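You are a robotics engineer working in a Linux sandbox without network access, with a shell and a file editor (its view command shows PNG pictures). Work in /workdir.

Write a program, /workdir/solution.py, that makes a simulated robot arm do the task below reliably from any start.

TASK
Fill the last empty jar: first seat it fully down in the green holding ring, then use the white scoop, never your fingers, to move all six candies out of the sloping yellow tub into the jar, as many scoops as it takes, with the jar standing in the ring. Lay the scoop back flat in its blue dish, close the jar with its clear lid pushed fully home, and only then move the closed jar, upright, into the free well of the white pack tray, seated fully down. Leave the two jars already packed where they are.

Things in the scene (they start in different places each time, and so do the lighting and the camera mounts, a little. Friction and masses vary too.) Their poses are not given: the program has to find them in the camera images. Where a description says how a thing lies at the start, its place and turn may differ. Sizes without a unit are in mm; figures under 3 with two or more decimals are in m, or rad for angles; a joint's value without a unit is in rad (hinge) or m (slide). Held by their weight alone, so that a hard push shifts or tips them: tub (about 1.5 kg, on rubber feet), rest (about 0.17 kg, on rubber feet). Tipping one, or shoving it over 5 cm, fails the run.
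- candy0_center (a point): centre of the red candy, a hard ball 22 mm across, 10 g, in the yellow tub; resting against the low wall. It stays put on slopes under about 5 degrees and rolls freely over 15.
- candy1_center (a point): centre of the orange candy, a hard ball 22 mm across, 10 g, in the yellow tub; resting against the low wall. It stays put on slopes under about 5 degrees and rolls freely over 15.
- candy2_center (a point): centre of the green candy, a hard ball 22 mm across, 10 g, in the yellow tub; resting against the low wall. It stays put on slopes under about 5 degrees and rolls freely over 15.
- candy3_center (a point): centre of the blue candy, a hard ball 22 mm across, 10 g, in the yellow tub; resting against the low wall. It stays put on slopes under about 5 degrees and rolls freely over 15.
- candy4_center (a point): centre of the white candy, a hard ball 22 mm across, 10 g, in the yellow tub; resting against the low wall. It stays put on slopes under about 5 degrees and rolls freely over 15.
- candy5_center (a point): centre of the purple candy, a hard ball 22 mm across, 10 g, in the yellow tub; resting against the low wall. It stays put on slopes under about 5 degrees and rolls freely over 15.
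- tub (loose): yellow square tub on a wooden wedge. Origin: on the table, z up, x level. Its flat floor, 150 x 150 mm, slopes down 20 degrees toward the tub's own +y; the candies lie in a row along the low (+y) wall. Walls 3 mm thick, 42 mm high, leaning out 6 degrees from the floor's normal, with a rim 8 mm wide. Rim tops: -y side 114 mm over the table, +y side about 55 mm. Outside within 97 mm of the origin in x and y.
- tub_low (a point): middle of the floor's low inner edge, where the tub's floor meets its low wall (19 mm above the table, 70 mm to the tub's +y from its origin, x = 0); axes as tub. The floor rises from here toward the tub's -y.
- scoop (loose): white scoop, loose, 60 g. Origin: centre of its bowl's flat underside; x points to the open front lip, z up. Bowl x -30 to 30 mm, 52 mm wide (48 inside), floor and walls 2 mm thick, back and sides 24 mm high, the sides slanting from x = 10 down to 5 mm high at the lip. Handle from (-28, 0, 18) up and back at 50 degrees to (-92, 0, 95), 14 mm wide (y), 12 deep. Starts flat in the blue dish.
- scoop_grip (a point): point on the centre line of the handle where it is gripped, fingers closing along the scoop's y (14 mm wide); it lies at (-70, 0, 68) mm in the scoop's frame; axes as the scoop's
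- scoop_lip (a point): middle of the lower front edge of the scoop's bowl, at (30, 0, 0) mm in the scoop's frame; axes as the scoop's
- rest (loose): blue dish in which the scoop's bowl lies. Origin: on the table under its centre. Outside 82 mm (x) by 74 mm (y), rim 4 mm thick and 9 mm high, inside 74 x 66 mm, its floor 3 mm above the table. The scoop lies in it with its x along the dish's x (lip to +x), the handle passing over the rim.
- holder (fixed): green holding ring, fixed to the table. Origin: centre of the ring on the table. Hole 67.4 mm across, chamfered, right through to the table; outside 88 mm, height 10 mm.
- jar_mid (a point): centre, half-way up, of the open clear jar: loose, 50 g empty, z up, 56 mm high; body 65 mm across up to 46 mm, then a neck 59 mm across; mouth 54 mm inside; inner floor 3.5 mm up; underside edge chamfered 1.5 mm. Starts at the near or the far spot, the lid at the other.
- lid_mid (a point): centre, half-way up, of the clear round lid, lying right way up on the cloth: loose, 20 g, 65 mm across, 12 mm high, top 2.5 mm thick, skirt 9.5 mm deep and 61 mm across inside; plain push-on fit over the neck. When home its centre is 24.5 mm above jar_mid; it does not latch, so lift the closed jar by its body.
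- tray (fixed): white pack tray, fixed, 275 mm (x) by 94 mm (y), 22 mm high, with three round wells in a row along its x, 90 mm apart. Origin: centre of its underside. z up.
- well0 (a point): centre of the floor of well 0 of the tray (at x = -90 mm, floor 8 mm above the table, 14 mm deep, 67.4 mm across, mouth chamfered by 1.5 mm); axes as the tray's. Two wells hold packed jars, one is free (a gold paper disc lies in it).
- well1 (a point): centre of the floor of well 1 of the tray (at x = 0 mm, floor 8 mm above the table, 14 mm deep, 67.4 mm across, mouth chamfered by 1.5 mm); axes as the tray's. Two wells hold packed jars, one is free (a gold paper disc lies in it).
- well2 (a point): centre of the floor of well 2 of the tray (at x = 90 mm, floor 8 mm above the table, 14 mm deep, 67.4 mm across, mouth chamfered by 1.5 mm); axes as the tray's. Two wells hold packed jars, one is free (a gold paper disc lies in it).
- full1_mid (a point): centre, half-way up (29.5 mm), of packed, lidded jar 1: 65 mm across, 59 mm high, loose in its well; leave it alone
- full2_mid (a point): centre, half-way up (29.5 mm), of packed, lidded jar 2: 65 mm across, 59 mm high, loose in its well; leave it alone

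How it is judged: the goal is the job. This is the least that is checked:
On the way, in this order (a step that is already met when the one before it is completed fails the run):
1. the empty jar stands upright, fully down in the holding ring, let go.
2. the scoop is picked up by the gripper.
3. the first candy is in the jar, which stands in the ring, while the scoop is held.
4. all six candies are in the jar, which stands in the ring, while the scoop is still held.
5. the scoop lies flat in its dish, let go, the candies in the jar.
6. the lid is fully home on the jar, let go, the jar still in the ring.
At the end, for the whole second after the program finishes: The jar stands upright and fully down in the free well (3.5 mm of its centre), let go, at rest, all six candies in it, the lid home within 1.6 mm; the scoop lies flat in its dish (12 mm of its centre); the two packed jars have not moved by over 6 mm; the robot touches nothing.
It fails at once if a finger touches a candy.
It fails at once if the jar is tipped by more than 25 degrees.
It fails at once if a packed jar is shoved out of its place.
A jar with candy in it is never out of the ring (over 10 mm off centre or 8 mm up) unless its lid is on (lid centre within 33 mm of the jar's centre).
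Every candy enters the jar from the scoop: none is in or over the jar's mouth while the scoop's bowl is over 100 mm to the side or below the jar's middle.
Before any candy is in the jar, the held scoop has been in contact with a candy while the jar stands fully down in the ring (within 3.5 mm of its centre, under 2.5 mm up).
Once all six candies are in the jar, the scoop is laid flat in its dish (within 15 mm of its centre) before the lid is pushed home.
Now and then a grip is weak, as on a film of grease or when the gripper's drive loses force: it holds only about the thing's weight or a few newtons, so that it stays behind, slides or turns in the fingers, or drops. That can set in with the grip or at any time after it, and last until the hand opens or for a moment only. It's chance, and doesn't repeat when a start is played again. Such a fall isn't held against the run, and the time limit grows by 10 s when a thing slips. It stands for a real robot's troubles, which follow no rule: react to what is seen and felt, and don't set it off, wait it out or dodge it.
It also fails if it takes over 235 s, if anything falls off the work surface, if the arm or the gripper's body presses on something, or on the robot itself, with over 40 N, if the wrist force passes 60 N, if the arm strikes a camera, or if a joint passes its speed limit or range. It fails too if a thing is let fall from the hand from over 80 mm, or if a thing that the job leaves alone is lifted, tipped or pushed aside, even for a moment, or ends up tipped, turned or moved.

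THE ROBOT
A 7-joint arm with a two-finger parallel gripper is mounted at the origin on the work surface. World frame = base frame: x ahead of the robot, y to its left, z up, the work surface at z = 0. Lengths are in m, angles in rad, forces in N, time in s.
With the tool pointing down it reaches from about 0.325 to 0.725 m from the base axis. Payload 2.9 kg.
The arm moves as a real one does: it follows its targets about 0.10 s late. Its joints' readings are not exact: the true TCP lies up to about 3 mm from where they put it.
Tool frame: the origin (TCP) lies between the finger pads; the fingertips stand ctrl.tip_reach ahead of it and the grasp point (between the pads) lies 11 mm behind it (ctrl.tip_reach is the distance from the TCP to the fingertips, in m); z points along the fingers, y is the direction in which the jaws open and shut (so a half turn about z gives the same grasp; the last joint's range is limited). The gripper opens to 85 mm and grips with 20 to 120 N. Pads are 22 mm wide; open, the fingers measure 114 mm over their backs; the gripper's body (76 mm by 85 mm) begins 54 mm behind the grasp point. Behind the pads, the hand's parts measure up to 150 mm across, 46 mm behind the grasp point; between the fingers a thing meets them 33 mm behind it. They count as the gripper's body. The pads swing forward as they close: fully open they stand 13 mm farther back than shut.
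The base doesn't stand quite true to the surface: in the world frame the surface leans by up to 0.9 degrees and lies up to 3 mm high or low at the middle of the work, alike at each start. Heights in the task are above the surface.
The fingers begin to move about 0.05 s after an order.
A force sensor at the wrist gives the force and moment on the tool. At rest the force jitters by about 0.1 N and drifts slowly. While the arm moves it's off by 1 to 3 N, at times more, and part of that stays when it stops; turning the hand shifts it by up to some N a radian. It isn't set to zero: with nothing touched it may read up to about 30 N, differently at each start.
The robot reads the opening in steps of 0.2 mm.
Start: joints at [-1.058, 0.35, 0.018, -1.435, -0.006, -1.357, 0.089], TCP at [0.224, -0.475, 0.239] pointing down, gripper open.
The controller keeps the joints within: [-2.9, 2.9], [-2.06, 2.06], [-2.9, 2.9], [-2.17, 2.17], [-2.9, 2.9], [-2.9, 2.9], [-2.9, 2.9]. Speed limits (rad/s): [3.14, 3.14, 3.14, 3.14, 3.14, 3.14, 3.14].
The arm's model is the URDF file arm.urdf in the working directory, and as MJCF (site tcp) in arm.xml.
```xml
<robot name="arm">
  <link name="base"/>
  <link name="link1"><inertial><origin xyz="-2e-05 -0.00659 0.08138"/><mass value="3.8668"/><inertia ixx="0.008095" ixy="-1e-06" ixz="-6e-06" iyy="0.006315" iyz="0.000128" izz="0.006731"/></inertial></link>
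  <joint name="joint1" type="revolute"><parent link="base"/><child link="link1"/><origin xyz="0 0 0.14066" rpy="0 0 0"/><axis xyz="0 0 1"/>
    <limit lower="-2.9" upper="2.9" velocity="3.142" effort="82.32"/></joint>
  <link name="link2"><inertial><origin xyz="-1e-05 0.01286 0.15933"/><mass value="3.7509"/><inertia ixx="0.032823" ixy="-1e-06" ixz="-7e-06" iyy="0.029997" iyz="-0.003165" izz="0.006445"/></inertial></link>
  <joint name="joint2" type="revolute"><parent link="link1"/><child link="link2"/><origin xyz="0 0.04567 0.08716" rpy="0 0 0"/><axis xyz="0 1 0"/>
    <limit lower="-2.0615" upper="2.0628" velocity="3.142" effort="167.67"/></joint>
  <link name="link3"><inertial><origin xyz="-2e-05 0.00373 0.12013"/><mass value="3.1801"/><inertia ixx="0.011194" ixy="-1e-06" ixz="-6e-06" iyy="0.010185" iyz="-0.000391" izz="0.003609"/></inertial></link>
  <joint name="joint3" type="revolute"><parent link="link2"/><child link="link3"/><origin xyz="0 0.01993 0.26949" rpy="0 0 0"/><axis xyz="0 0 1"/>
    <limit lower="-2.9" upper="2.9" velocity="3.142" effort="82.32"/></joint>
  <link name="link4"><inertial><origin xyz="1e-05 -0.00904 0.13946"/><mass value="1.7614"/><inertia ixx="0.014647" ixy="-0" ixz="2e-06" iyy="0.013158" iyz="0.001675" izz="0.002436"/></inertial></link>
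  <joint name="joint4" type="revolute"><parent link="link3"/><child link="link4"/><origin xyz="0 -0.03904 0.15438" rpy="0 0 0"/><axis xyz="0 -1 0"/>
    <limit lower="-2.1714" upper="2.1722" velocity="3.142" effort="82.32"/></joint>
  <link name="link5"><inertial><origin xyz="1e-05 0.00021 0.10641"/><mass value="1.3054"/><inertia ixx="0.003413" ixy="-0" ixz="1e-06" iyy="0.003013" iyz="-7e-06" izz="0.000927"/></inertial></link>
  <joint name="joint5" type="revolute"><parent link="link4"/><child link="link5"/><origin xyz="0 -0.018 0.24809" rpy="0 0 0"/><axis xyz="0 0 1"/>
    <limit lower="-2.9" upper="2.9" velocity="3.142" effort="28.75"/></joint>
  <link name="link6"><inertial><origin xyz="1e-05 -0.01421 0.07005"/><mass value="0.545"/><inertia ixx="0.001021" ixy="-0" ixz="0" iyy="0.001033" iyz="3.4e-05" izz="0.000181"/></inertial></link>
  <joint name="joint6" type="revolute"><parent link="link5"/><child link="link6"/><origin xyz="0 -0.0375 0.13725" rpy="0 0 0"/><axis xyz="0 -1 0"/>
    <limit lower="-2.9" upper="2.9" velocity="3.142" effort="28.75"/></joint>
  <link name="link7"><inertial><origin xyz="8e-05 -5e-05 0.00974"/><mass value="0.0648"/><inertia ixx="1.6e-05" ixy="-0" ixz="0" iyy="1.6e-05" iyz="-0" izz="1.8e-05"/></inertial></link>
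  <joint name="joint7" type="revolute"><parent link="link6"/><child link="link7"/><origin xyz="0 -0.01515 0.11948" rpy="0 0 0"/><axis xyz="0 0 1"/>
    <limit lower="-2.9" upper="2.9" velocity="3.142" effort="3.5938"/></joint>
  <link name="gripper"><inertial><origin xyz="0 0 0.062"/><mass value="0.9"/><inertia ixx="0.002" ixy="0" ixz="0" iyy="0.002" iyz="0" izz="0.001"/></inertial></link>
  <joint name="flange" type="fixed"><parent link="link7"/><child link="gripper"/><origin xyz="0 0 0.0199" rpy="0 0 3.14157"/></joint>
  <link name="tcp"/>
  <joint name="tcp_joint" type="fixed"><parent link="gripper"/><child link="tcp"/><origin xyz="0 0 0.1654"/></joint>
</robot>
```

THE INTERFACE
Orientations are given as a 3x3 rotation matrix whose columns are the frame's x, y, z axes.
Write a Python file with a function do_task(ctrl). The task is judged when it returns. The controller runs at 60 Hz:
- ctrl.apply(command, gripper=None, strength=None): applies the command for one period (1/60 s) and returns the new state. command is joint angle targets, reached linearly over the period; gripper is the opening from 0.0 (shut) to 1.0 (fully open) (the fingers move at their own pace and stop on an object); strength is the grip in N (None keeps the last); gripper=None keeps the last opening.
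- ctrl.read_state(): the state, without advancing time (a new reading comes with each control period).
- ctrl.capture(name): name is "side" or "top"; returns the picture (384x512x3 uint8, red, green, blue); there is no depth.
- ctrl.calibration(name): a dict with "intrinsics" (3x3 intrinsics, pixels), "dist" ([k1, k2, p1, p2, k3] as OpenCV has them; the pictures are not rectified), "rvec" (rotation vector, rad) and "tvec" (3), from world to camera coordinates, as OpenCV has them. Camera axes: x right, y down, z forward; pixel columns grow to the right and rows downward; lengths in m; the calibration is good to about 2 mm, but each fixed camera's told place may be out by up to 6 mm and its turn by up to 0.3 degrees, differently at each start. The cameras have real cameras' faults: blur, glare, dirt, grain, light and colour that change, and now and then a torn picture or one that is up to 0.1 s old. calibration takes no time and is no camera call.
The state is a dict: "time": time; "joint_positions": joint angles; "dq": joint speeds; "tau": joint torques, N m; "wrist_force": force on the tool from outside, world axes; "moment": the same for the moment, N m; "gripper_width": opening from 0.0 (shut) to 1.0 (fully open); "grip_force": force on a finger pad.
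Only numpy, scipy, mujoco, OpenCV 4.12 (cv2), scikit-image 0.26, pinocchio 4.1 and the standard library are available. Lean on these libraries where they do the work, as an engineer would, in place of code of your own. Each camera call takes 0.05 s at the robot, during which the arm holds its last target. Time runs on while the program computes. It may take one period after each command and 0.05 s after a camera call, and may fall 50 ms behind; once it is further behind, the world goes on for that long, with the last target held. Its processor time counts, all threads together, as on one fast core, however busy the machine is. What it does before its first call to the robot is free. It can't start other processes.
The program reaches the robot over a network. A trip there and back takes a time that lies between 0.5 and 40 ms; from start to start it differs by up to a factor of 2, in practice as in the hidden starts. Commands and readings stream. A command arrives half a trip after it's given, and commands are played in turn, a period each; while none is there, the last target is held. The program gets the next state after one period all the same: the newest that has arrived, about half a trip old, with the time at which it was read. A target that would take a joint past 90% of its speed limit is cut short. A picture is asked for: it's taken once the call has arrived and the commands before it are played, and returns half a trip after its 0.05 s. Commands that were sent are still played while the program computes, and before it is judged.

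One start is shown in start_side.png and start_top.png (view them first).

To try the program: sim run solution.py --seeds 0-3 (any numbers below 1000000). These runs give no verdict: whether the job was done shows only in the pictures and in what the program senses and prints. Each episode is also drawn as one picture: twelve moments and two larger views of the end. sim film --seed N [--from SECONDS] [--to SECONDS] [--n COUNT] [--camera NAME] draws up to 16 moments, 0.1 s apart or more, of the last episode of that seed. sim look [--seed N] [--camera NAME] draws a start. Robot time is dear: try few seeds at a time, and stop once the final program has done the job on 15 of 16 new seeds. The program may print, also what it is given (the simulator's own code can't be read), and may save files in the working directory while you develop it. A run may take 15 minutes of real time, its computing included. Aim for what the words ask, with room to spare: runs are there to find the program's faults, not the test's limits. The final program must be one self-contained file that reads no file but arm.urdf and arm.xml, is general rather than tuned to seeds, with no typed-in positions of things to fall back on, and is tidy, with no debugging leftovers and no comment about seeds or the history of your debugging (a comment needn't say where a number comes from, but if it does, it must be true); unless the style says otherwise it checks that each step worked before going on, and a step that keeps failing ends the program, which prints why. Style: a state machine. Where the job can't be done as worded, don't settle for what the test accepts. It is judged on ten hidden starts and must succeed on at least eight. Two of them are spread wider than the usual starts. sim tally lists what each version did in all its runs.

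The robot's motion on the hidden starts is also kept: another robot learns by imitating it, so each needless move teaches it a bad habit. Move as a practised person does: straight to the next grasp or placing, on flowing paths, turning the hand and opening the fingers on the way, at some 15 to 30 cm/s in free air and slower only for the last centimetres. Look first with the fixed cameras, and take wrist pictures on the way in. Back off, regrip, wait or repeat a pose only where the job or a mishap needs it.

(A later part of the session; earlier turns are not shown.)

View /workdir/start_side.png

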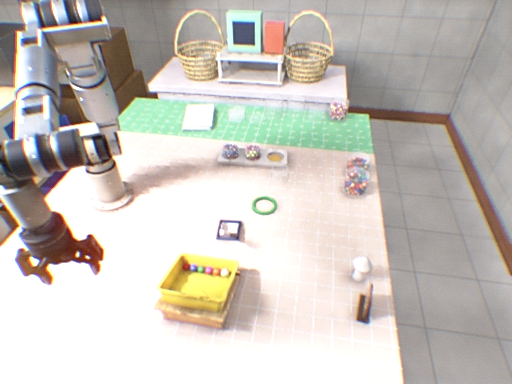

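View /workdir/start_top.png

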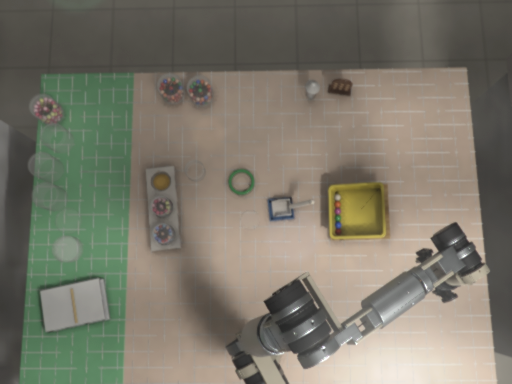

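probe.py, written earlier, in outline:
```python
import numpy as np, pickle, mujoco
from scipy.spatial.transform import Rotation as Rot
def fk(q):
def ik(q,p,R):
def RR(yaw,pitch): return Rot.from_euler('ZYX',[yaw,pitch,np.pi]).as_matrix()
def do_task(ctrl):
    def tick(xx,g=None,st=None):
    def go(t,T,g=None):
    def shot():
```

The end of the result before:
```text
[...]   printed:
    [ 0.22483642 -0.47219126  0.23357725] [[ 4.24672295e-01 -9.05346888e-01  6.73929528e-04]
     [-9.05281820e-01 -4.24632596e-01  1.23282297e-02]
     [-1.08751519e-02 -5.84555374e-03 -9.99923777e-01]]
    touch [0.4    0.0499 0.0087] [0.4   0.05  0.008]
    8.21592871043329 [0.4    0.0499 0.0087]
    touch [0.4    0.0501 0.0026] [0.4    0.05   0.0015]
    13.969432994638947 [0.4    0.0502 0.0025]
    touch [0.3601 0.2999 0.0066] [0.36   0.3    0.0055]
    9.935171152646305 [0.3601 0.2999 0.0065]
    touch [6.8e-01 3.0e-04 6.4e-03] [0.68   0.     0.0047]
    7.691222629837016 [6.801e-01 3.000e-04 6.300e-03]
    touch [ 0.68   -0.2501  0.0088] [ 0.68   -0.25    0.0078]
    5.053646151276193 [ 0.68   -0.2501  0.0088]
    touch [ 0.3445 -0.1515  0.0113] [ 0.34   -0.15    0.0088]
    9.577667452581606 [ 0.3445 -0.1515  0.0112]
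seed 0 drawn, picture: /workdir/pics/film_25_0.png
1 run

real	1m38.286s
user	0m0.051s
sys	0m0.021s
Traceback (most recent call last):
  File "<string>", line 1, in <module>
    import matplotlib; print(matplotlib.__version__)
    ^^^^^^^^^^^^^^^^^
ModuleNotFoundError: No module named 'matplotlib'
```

```bash
cd /workdir; cat > pl.py <<'E'
import cv2,numpy as np
def plot(t,panels,f,W=1700,H=190,marks=()):
    out=[]
    for name,Y in panels:
        Y=np.asarray(Y,float).reshape(len(t),-1);im=np.full((H,W,3),255,np.uint8)
        lo,hi=np.nanmin(Y),np.nanmax(Y)+1e-9
        X=lambda tt:60+(tt-t[0])/(t[-1]-t[0])*(W-70)
        st=[s for s in (.1,.2,.5,1,2,5,10,20) if (t[-1]-t[0])/s<25][0]
        for k in np.arange(np.ceil(t[0]/st)*st,t[-1],st):
            cv2.line(im,(int(X(k)),0),(int(X(k)),H),(225,)*3);cv2.putText(im,'%g'%round(k,1),(int(X(k)),H-3),0,.35,(0,0,0))
        for v in np.linspace(lo,hi,5):
            y=int(H-14-(v-lo)/(hi-lo)*(H-28));cv2.line(im,(60,y),(W,y),(225,)*3);cv2.putText(im,'%.4g'%v,(0,y),0,.38,(0,0,0))
        for j in range(Y.shape[1]):
            cv2.polylines(im,[np.c_[X(t),H-14-(Y[:,j]-lo)/(hi-lo)*(H-28)].astype(np.int32)],False,[(0,0,220),(0,150,0),(220,0,0),(0,0,0),(200,0,200),(0,160,200),(160,160,0)][j%7],1,cv2.LINE_AA)
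        for tm,tx in marks:
            if t[0]<=tm<=t[-1]:
                cv2.line(im,(int(X(tm)),0),(int(X(tm)),H),(120,120,120))
                if not out: cv2.putText(im,tx,(int(X(tm)),30),0,.35,(0,0,0))
        cv2.putText(im,name,(70,13),0,.5,(0,0,0));out.append(im)
    cv2.imwrite(f,np.vstack(out))
E
cat > v3.py <<'E'
import pickle,cv2,numpy as np
from pl import plot
from probe import fk
D=pickle.load(open('data/p0.pkl','rb'));L=np.array(D['log']);t=L[:,0]
plot(t,[('p',L[:,4:7]),('F',L[:,7:10]-L[0,7:10]),('M',L[:,10:13]-L[0,10:13]),('g',L[:,13]),('gf',L[:,14]),('q',L[:,15:22])],'pics/a.png')
np.set_printoptions(precision=3,suppress=True,linewidth=150)
for k in (1,):
    i=np.searchsorted(t,D['marks'][k][1]);print(np.c_[t,L[:,3]*1e3,L[:,6]*1e3,L[:,7:13]][i-12:i+16])
ims=[]
c=D['cal']['side']
for s,a,b in D['shots']:
    p,R=fk(s['joint_positions']);w=s['gripper_width']*.085/2
    uv=cv2.projectPoints(np.array([p,p+R[:,1]*w,p-R[:,1]*w]),c['rvec'],c['tvec'],c['intrinsics'],c['dist'])[0][:,0]
    o=uv[0].round().astype(int)-[35,50];im=cv2.resize(a[o[1]:o[1]+64,o[0]:o[0]+70],None,fx=6,fy=6,interpolation=cv2.INTER_CUBIC)[...,::-1].copy()
    for u in uv: cv2.circle(im,tuple(((u-o+.5)*6).astype(int)),2,(0,0,255),-1)
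    ims.append(im)
ims.pop(5)
cv2.imwrite('pics/b.png',np.vstack([np.hstack(ims[j:j+4]) for j in range(0,16,4)]))
cv2.imwrite('pics/c.png',np.vstack([np.hstack([D['shots'][k][j] for k in (3,7,13,16)]) for j in (1,2)])[...,::-1])
E
python3 v3.py
```

View /workdir/pics/a.png

View /workdir/pics/b.png

View /workdir/pics/c.png

```text
[[15.108  3.5    4.535  3.359  6.122 -9.373  0.239 -0.019  0.056]
 [15.125  3.333  4.371  3.224  6.003 -9.468  0.241 -0.012  0.065]
 [15.142  3.167  4.202  3.046  6.038 -9.541  0.237 -0.015  0.065]
 [15.158  3.     4.036  3.121  6.043 -9.607  0.24  -0.011  0.061]
 [15.175  2.833  3.868  3.333  6.024 -9.399  0.237 -0.017  0.058]
 [15.192  2.667  3.703  3.631  6.03  -9.374  0.238 -0.022  0.066]
 [15.208  2.5    3.534  3.312  5.771 -9.439  0.23  -0.02   0.066]
 [15.225  2.333  3.372  3.463  6.008 -9.393  0.234 -0.017  0.059]
 [15.242  2.167  3.2    3.654  6.074 -9.623  0.236 -0.022  0.059]
 [15.258  2.     3.037  3.365  5.836 -9.615  0.234 -0.016  0.062]
 [15.275  1.833  2.87   3.525  5.849 -9.604  0.231 -0.021  0.068]
 [15.292  1.667  2.701  3.441  6.084 -9.562  0.234 -0.015  0.059]
 [15.308  1.5    2.601  2.881  6.294 -3.974  0.292  0.239  0.046]
 [15.325  1.5    2.601  2.582  6.282 -3.616  0.276  0.419  0.043]
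 [15.342  1.5    2.555  2.515  6.367 -0.796  0.329  0.394  0.041]
 [15.358  1.5    2.535  2.012  6.22   1.256  0.268  0.69   0.049]
 [15.375  1.5    2.508  2.115  6.397  3.949  0.329  0.726  0.029]
 [15.392  1.5    2.516  1.923  6.116  3.202  0.26   0.763  0.049]
 [15.408  1.5    2.501  1.953  6.076  4.623  0.271  0.761  0.036]
 [15.425  1.5    2.499  1.886  6.101  4.353  0.237  0.815  0.05 ]
 [15.442  1.5    2.503  1.837  6.132  4.499  0.258  0.782  0.048]
 [15.458  1.5    2.501  1.892  6.253  4.248  0.251  0.8    0.042]
 [15.475  1.5    2.503  1.774  6.211  4.485  0.275  0.807  0.037]
 [15.492  1.5    2.506  1.736  6.213  4.288  0.268  0.806  0.046]
 [15.508  1.5    2.499  1.76   6.107  4.217  0.261  0.794  0.048]
 [15.525  1.5    2.502  1.701  6.162  4.348  0.263  0.807  0.049]
 [15.542  1.5    2.504  1.725  6.199  4.363  0.265  0.811  0.043]
 [15.558  1.5    2.504  1.755  6.056  4.35   0.259  0.795  0.046]]
```

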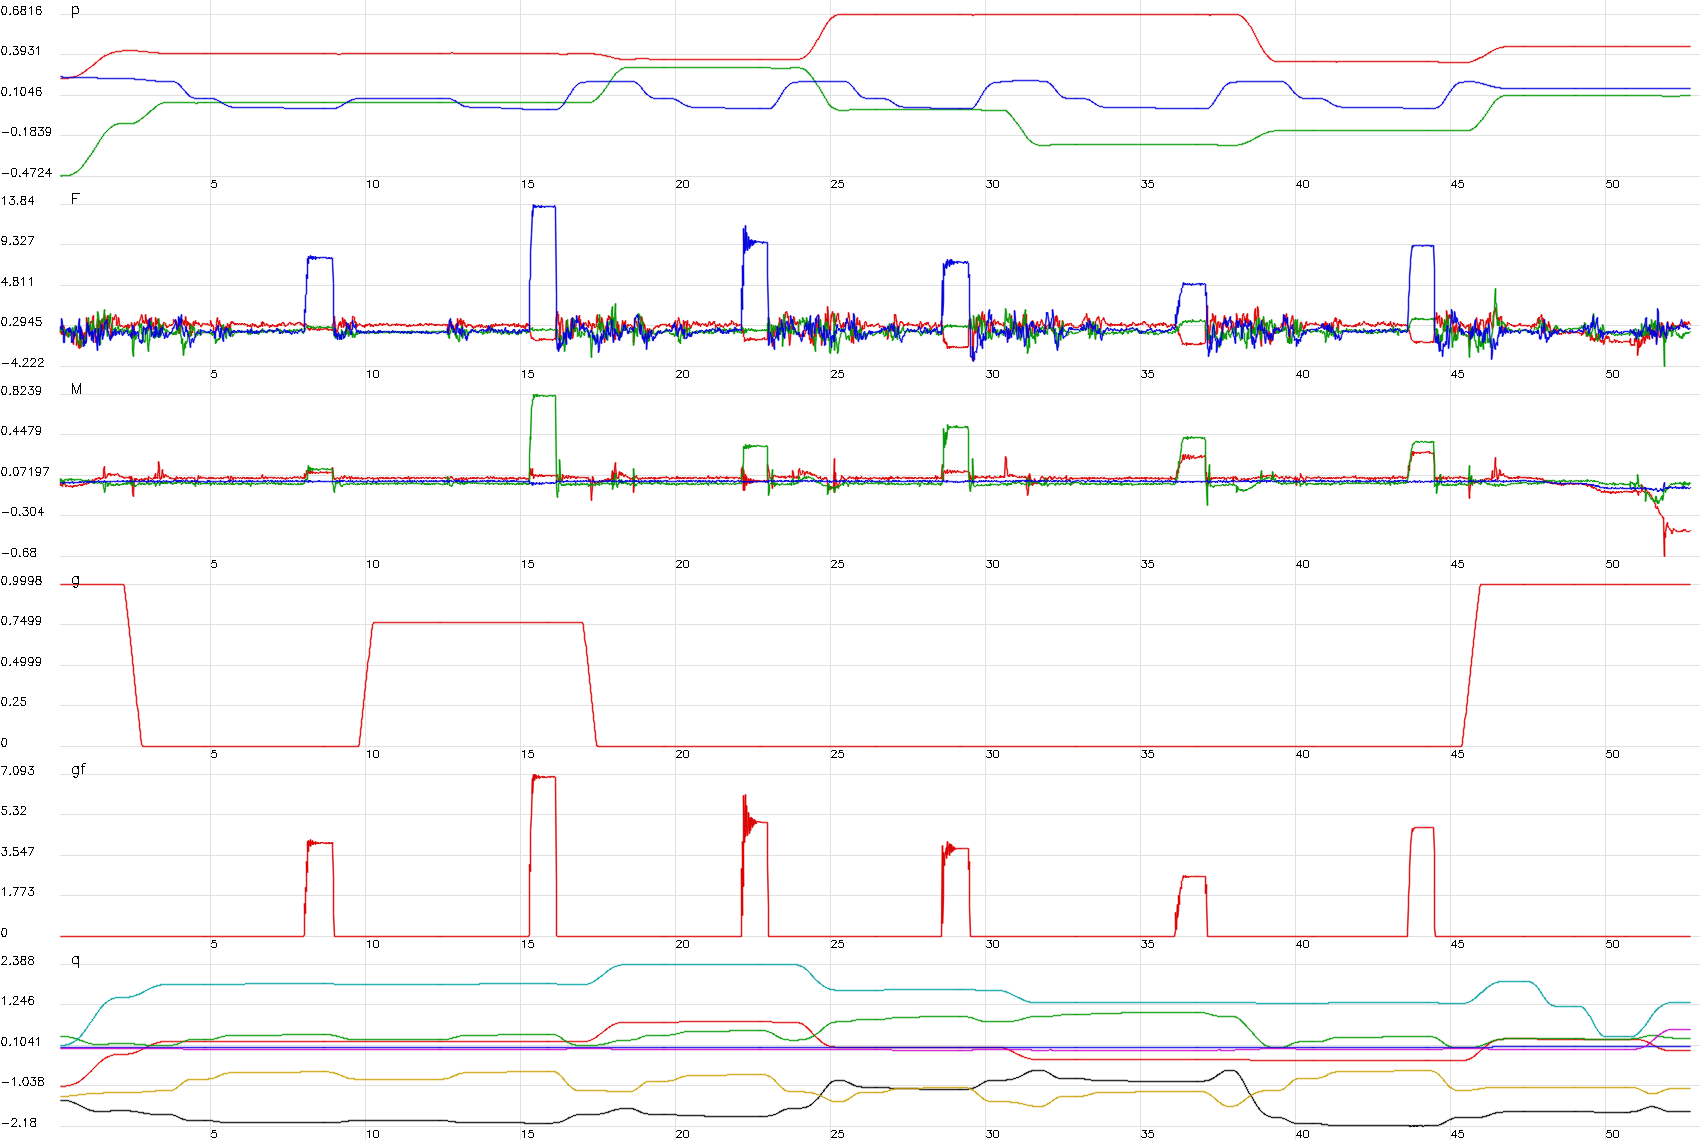

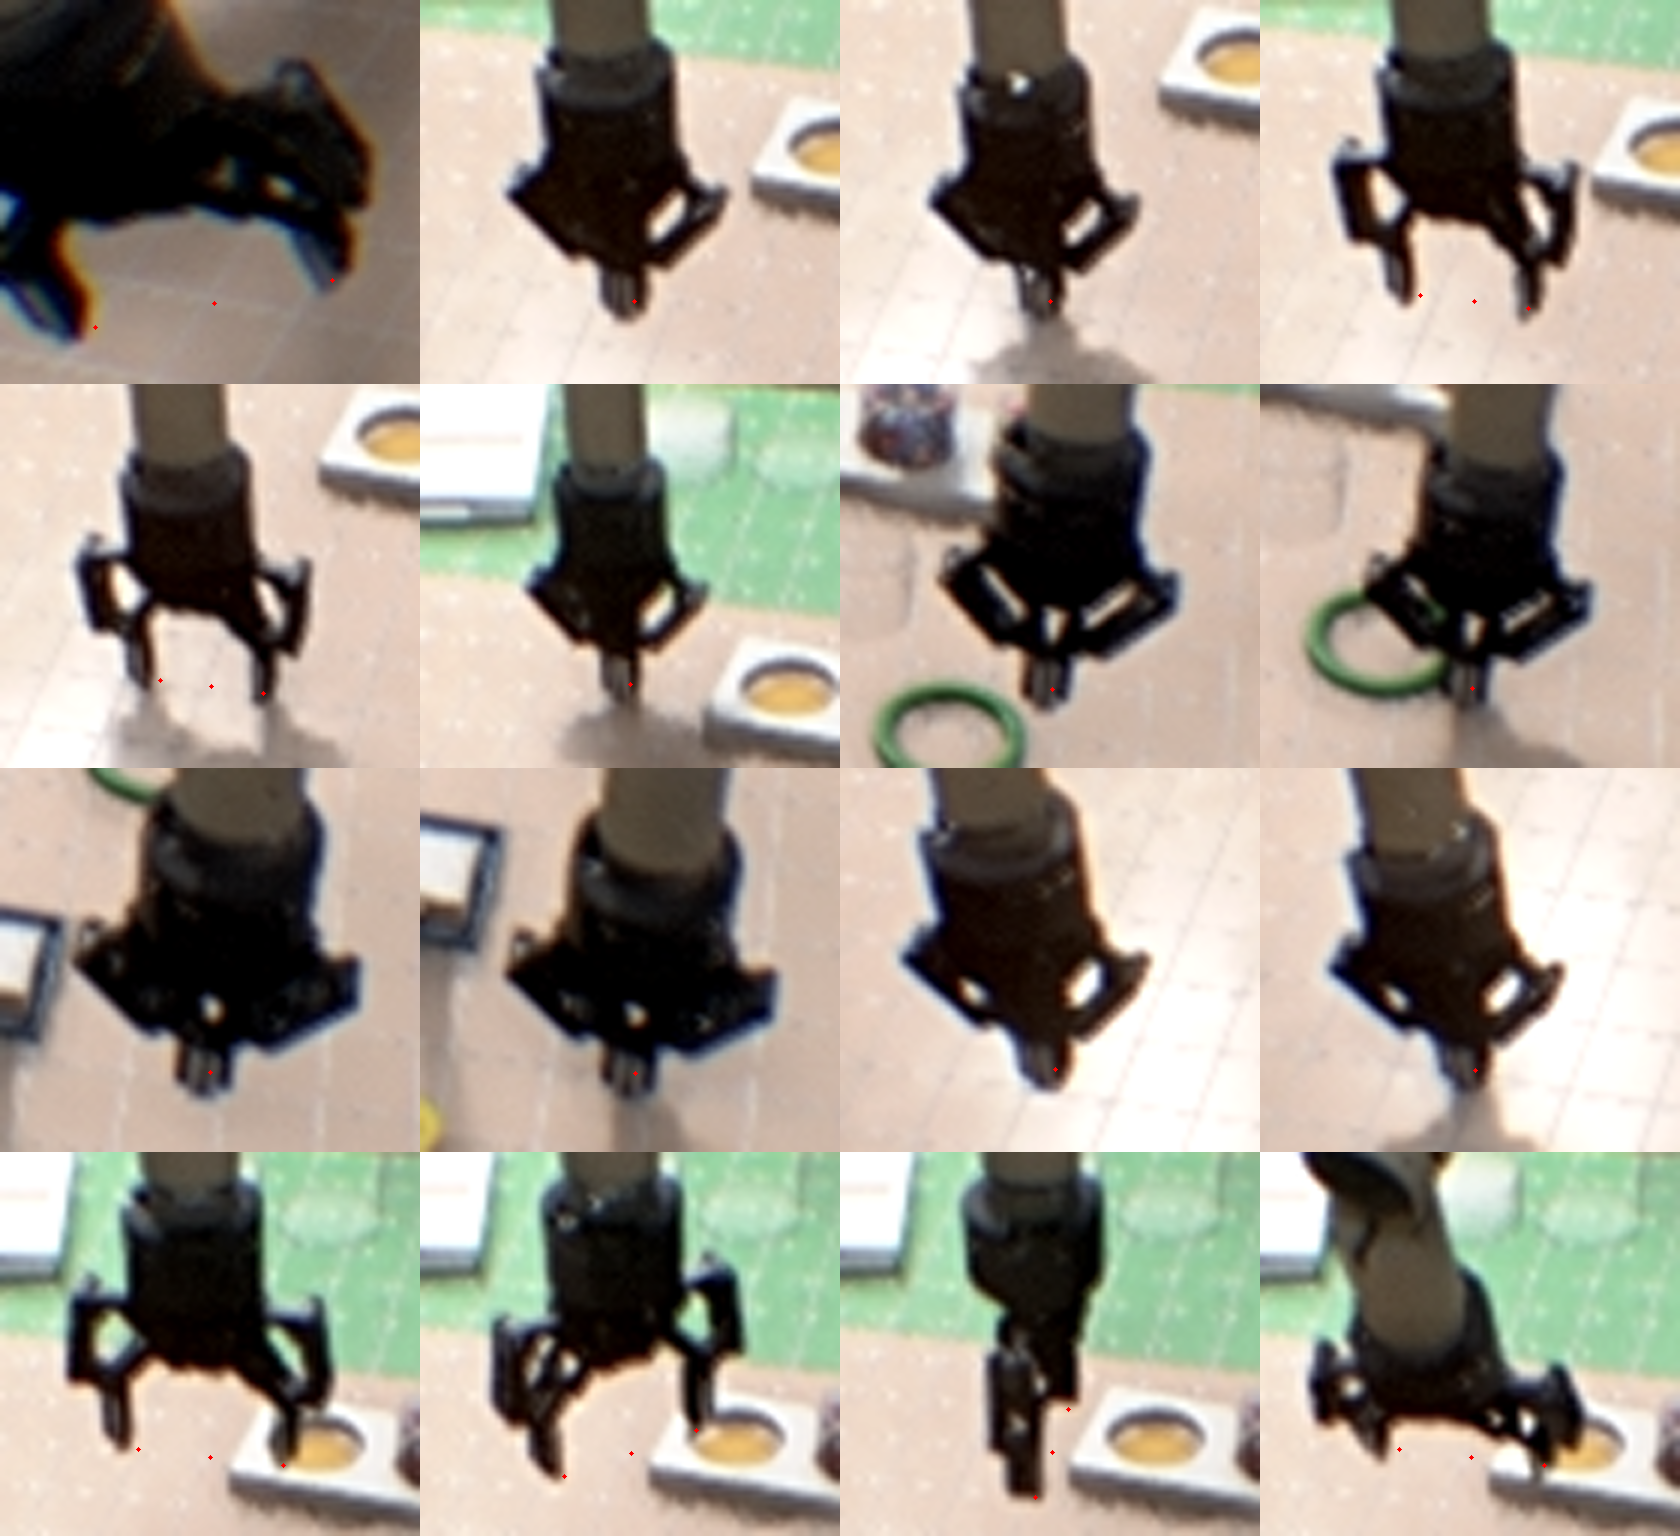

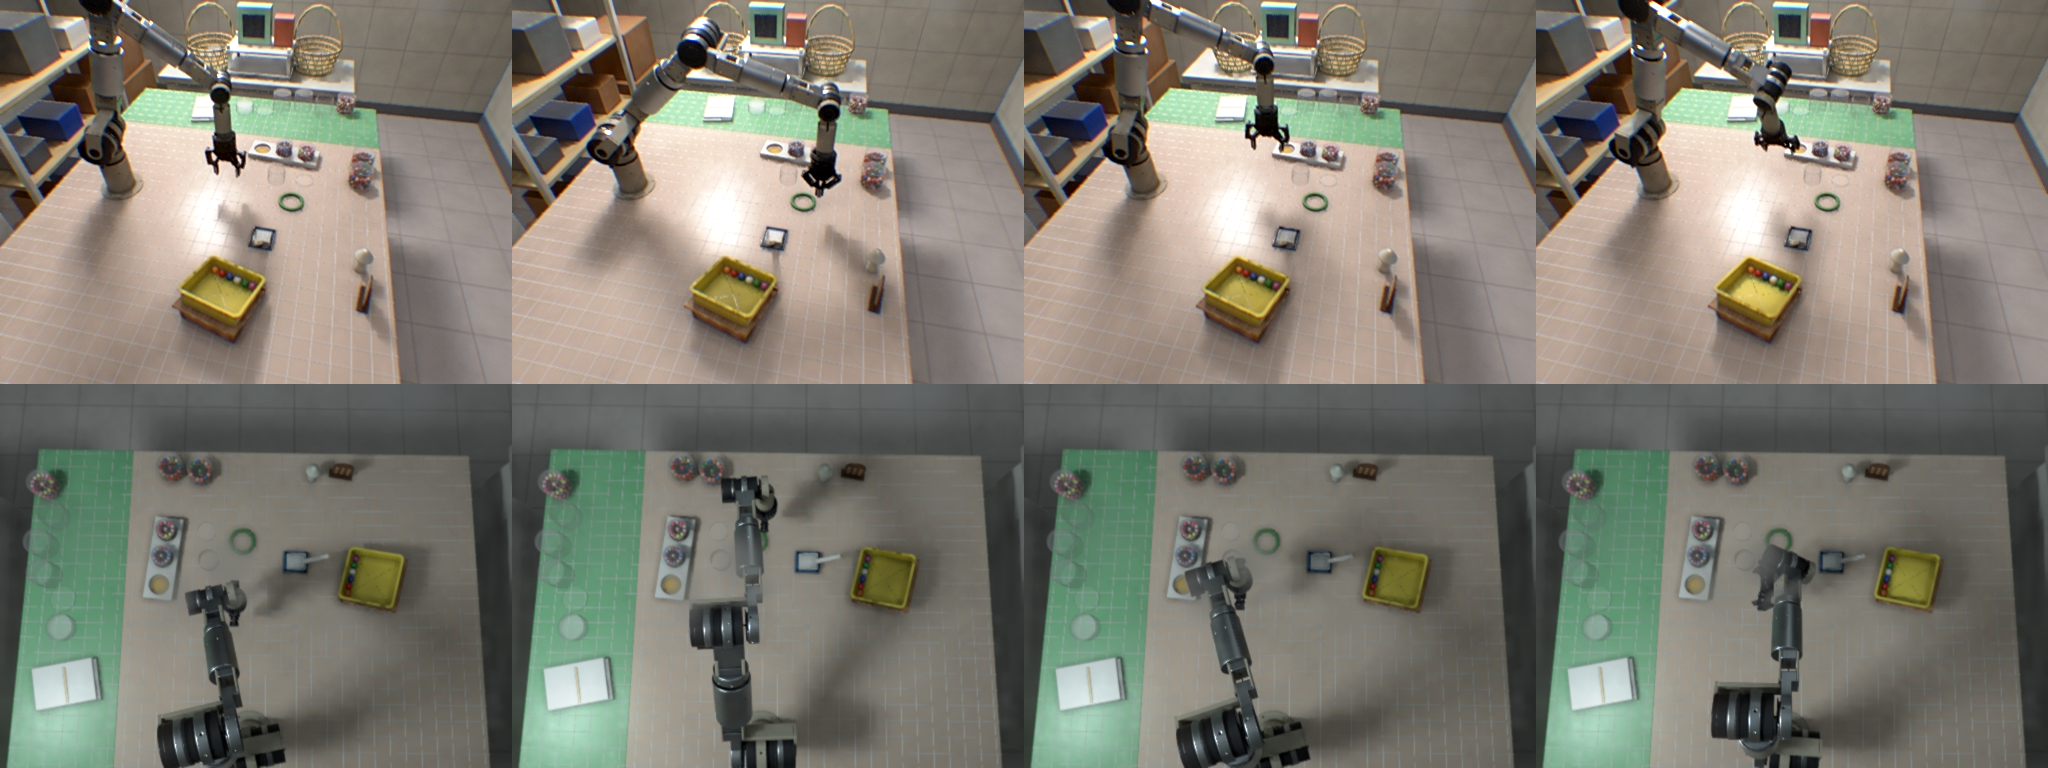

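```bash
cd /workdir; cat > v4.py <<'E'
import pickle,cv2,numpy as np
np.set_printoptions(precision=4,suppress=True,linewidth=170)
# lateral colour error of both cameras
for n in ('side','top'):
  for i in range(0,24,2):
    d=pickle.load(open(f'data/s{i}.pkl','rb'));im=np.median(d[n],0).astype(np.float32)
    hp=cv2.GaussianBlur(im,(0,0),1)-cv2.GaussianBlur(im,(0,0),3);o=[]
    for c in (0,2):
        ss=np.arange(-.008,.0081,.0002)
        e=[(cv2.warpAffine(hp[...,c],cv2.getRotationMatrix2D((255.5,191.5),0,1+s),(512,384),flags=cv2.INTER_CUBIC)*hp[...,1])[8:-8,8:-8].sum() for s in ss]
        o.append(ss[np.argmax(e)])
    print(n,i,np.array(o),end=' ')
  print()
D=pickle.load(open('data/p0.pkl','rb'));L=np.array(D['log']);t=L[:,0]
for s,_,_ in D['shots'][1:]:
    i=np.searchsorted(t,s['time']);print(L[i,4:7],L[i-10:i,7:13].mean(0),L[i-10:i,10:13].std(0))
ims=[]
for i in range(24):
    d=pickle.load(open(f'data/s{i}.pkl','rb'));im=np.median(d['top'],0).astype(np.float32)
    im/=np.median(im[120:280,150:400].reshape(-1,3),0)
    b=cv2.GaussianBlur(((im[...,2]-im[...,0])/(im.sum(2)+.1)).clip(0,.15),(0,0),9)[130:250,215:330];y,x=np.unravel_index(b.argmax(),b.shape);y+=130;x+=215
    ims.append(cv2.resize(im[y-20:y+20,x-20:x+40],None,fx=7,fy=7,interpolation=cv2.INTER_CUBIC)*140)
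cv2.imwrite('pics/b.png',np.vstack([np.hstack(ims[j:j+4]) for j in range(0,24,4)])[...,::-1].clip(0,255).astype(np.uint8))
E
python3 v4.py
```

View /workdir/pics/b.png

```text
side 0 [-0.004   0.0054] side 2 [-0.0042  0.0052] side 4 [-0.0044  0.0056] side 6 [-0.0044  0.0058] side 8 [-0.0046  0.006 ] side 10 [-0.0044  0.0056] side 12 [-0.0044  0.0058] side 14 [-0.004   0.0056] side 16 [-0.0046  0.0058] side 18 [-0.0042  0.0058] side 20 [-0.0044  0.006 ] side 22 [-0.0044  0.0058] 
top 0 [0.001 0.001] top 2 [0.0008 0.0008] top 4 [0.0008 0.0008] top 6 [0.0008 0.001 ] top 8 [0.0006 0.0008] top 10 [0.0012 0.0012] top 12 [0.0006 0.0008] top 14 [0.0008 0.0008] top 16 [0.0008 0.0008] top 18 [0.0008 0.0008] top 20 [0.0008 0.0008] top 22 [0.0008 0.0012] 
[0.4003 0.0498 0.0807] [ 3.5     5.8084 -9.695   0.2381 -0.0145  0.064 ] [0.0188 0.0048 0.0037]
[0.4    0.0499 0.0087] [ 2.9825  6.4634 -1.3697  0.2934  0.1149  0.0623] [0.0039 0.0032 0.0035]
[0.4  0.05 0.08] [ 3.5153  5.9638 -9.7221  0.2412 -0.0179  0.0648] [0.0022 0.0033 0.0033]
[0.4    0.0502 0.0025] [1.8684 6.1838 4.3175 0.2623 0.7991 0.045 ] [0.0056 0.0043 0.0034]
[0.3602 0.301  0.0806] [ 3.3486  5.8909 -9.6884  0.2384 -0.0143  0.0648] [0.0028 0.0049 0.0024]
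[0.3601 0.2999 0.0065] [1.8697 6.09   0.348  0.2123 0.3311 0.0612] [0.0071 0.003  0.0026]
[0.6805 0.0001 0.081 ] [ 3.4263  5.7905 -9.6991  0.2353 -0.0141  0.0654] [0.0047 0.002  0.0044]
[0.6801 0.0003 0.0063] [ 1.0138  6.616  -1.8863  0.3     0.5091  0.0606] [0.0067 0.0049 0.0039]
[ 0.681  -0.2487  0.0809] [ 3.5347  5.877  -9.2685  0.2352 -0.0175  0.0631] [0.0053 0.0064 0.0042]
[ 0.68   -0.2501  0.0088] [ 1.3475  7.1194 -4.3458  0.4365  0.4089  0.0603] [0.0117 0.0044 0.0032]
[ 0.3408 -0.1496  0.0806] [ 3.5696  6.1208 -9.5722  0.2437 -0.0201  0.0674] [0.0092 0.0085 0.0046]
[ 0.3445 -0.1515  0.0112] [ 1.5805  7.3923 -0.0019  0.4763  0.3698  0.0603] [0.0042 0.002  0.0054]
[0.4499 0.1009 0.15  ] [ 3.4697  6.1144 -9.6334  0.2468 -0.0153  0.0669] [0.0058 0.0036 0.0027]
[0.4505 0.0994 0.15  ] [ 2.6106  6.2731 -9.5871  0.1888  0.006   0.0461] [0.0034 0.0034 0.0028]
[0.4507 0.1002 0.1499] [ 1.5565  5.6798 -9.7264  0.1109 -0.0197 -0.0023] [0.0033 0.0043 0.0039]
[0.45   0.1012 0.15  ] [ 3.6469  5.7854 -9.1137 -0.2511 -0.0196  0.0015] [0.0061 0.0078 0.0046]
```

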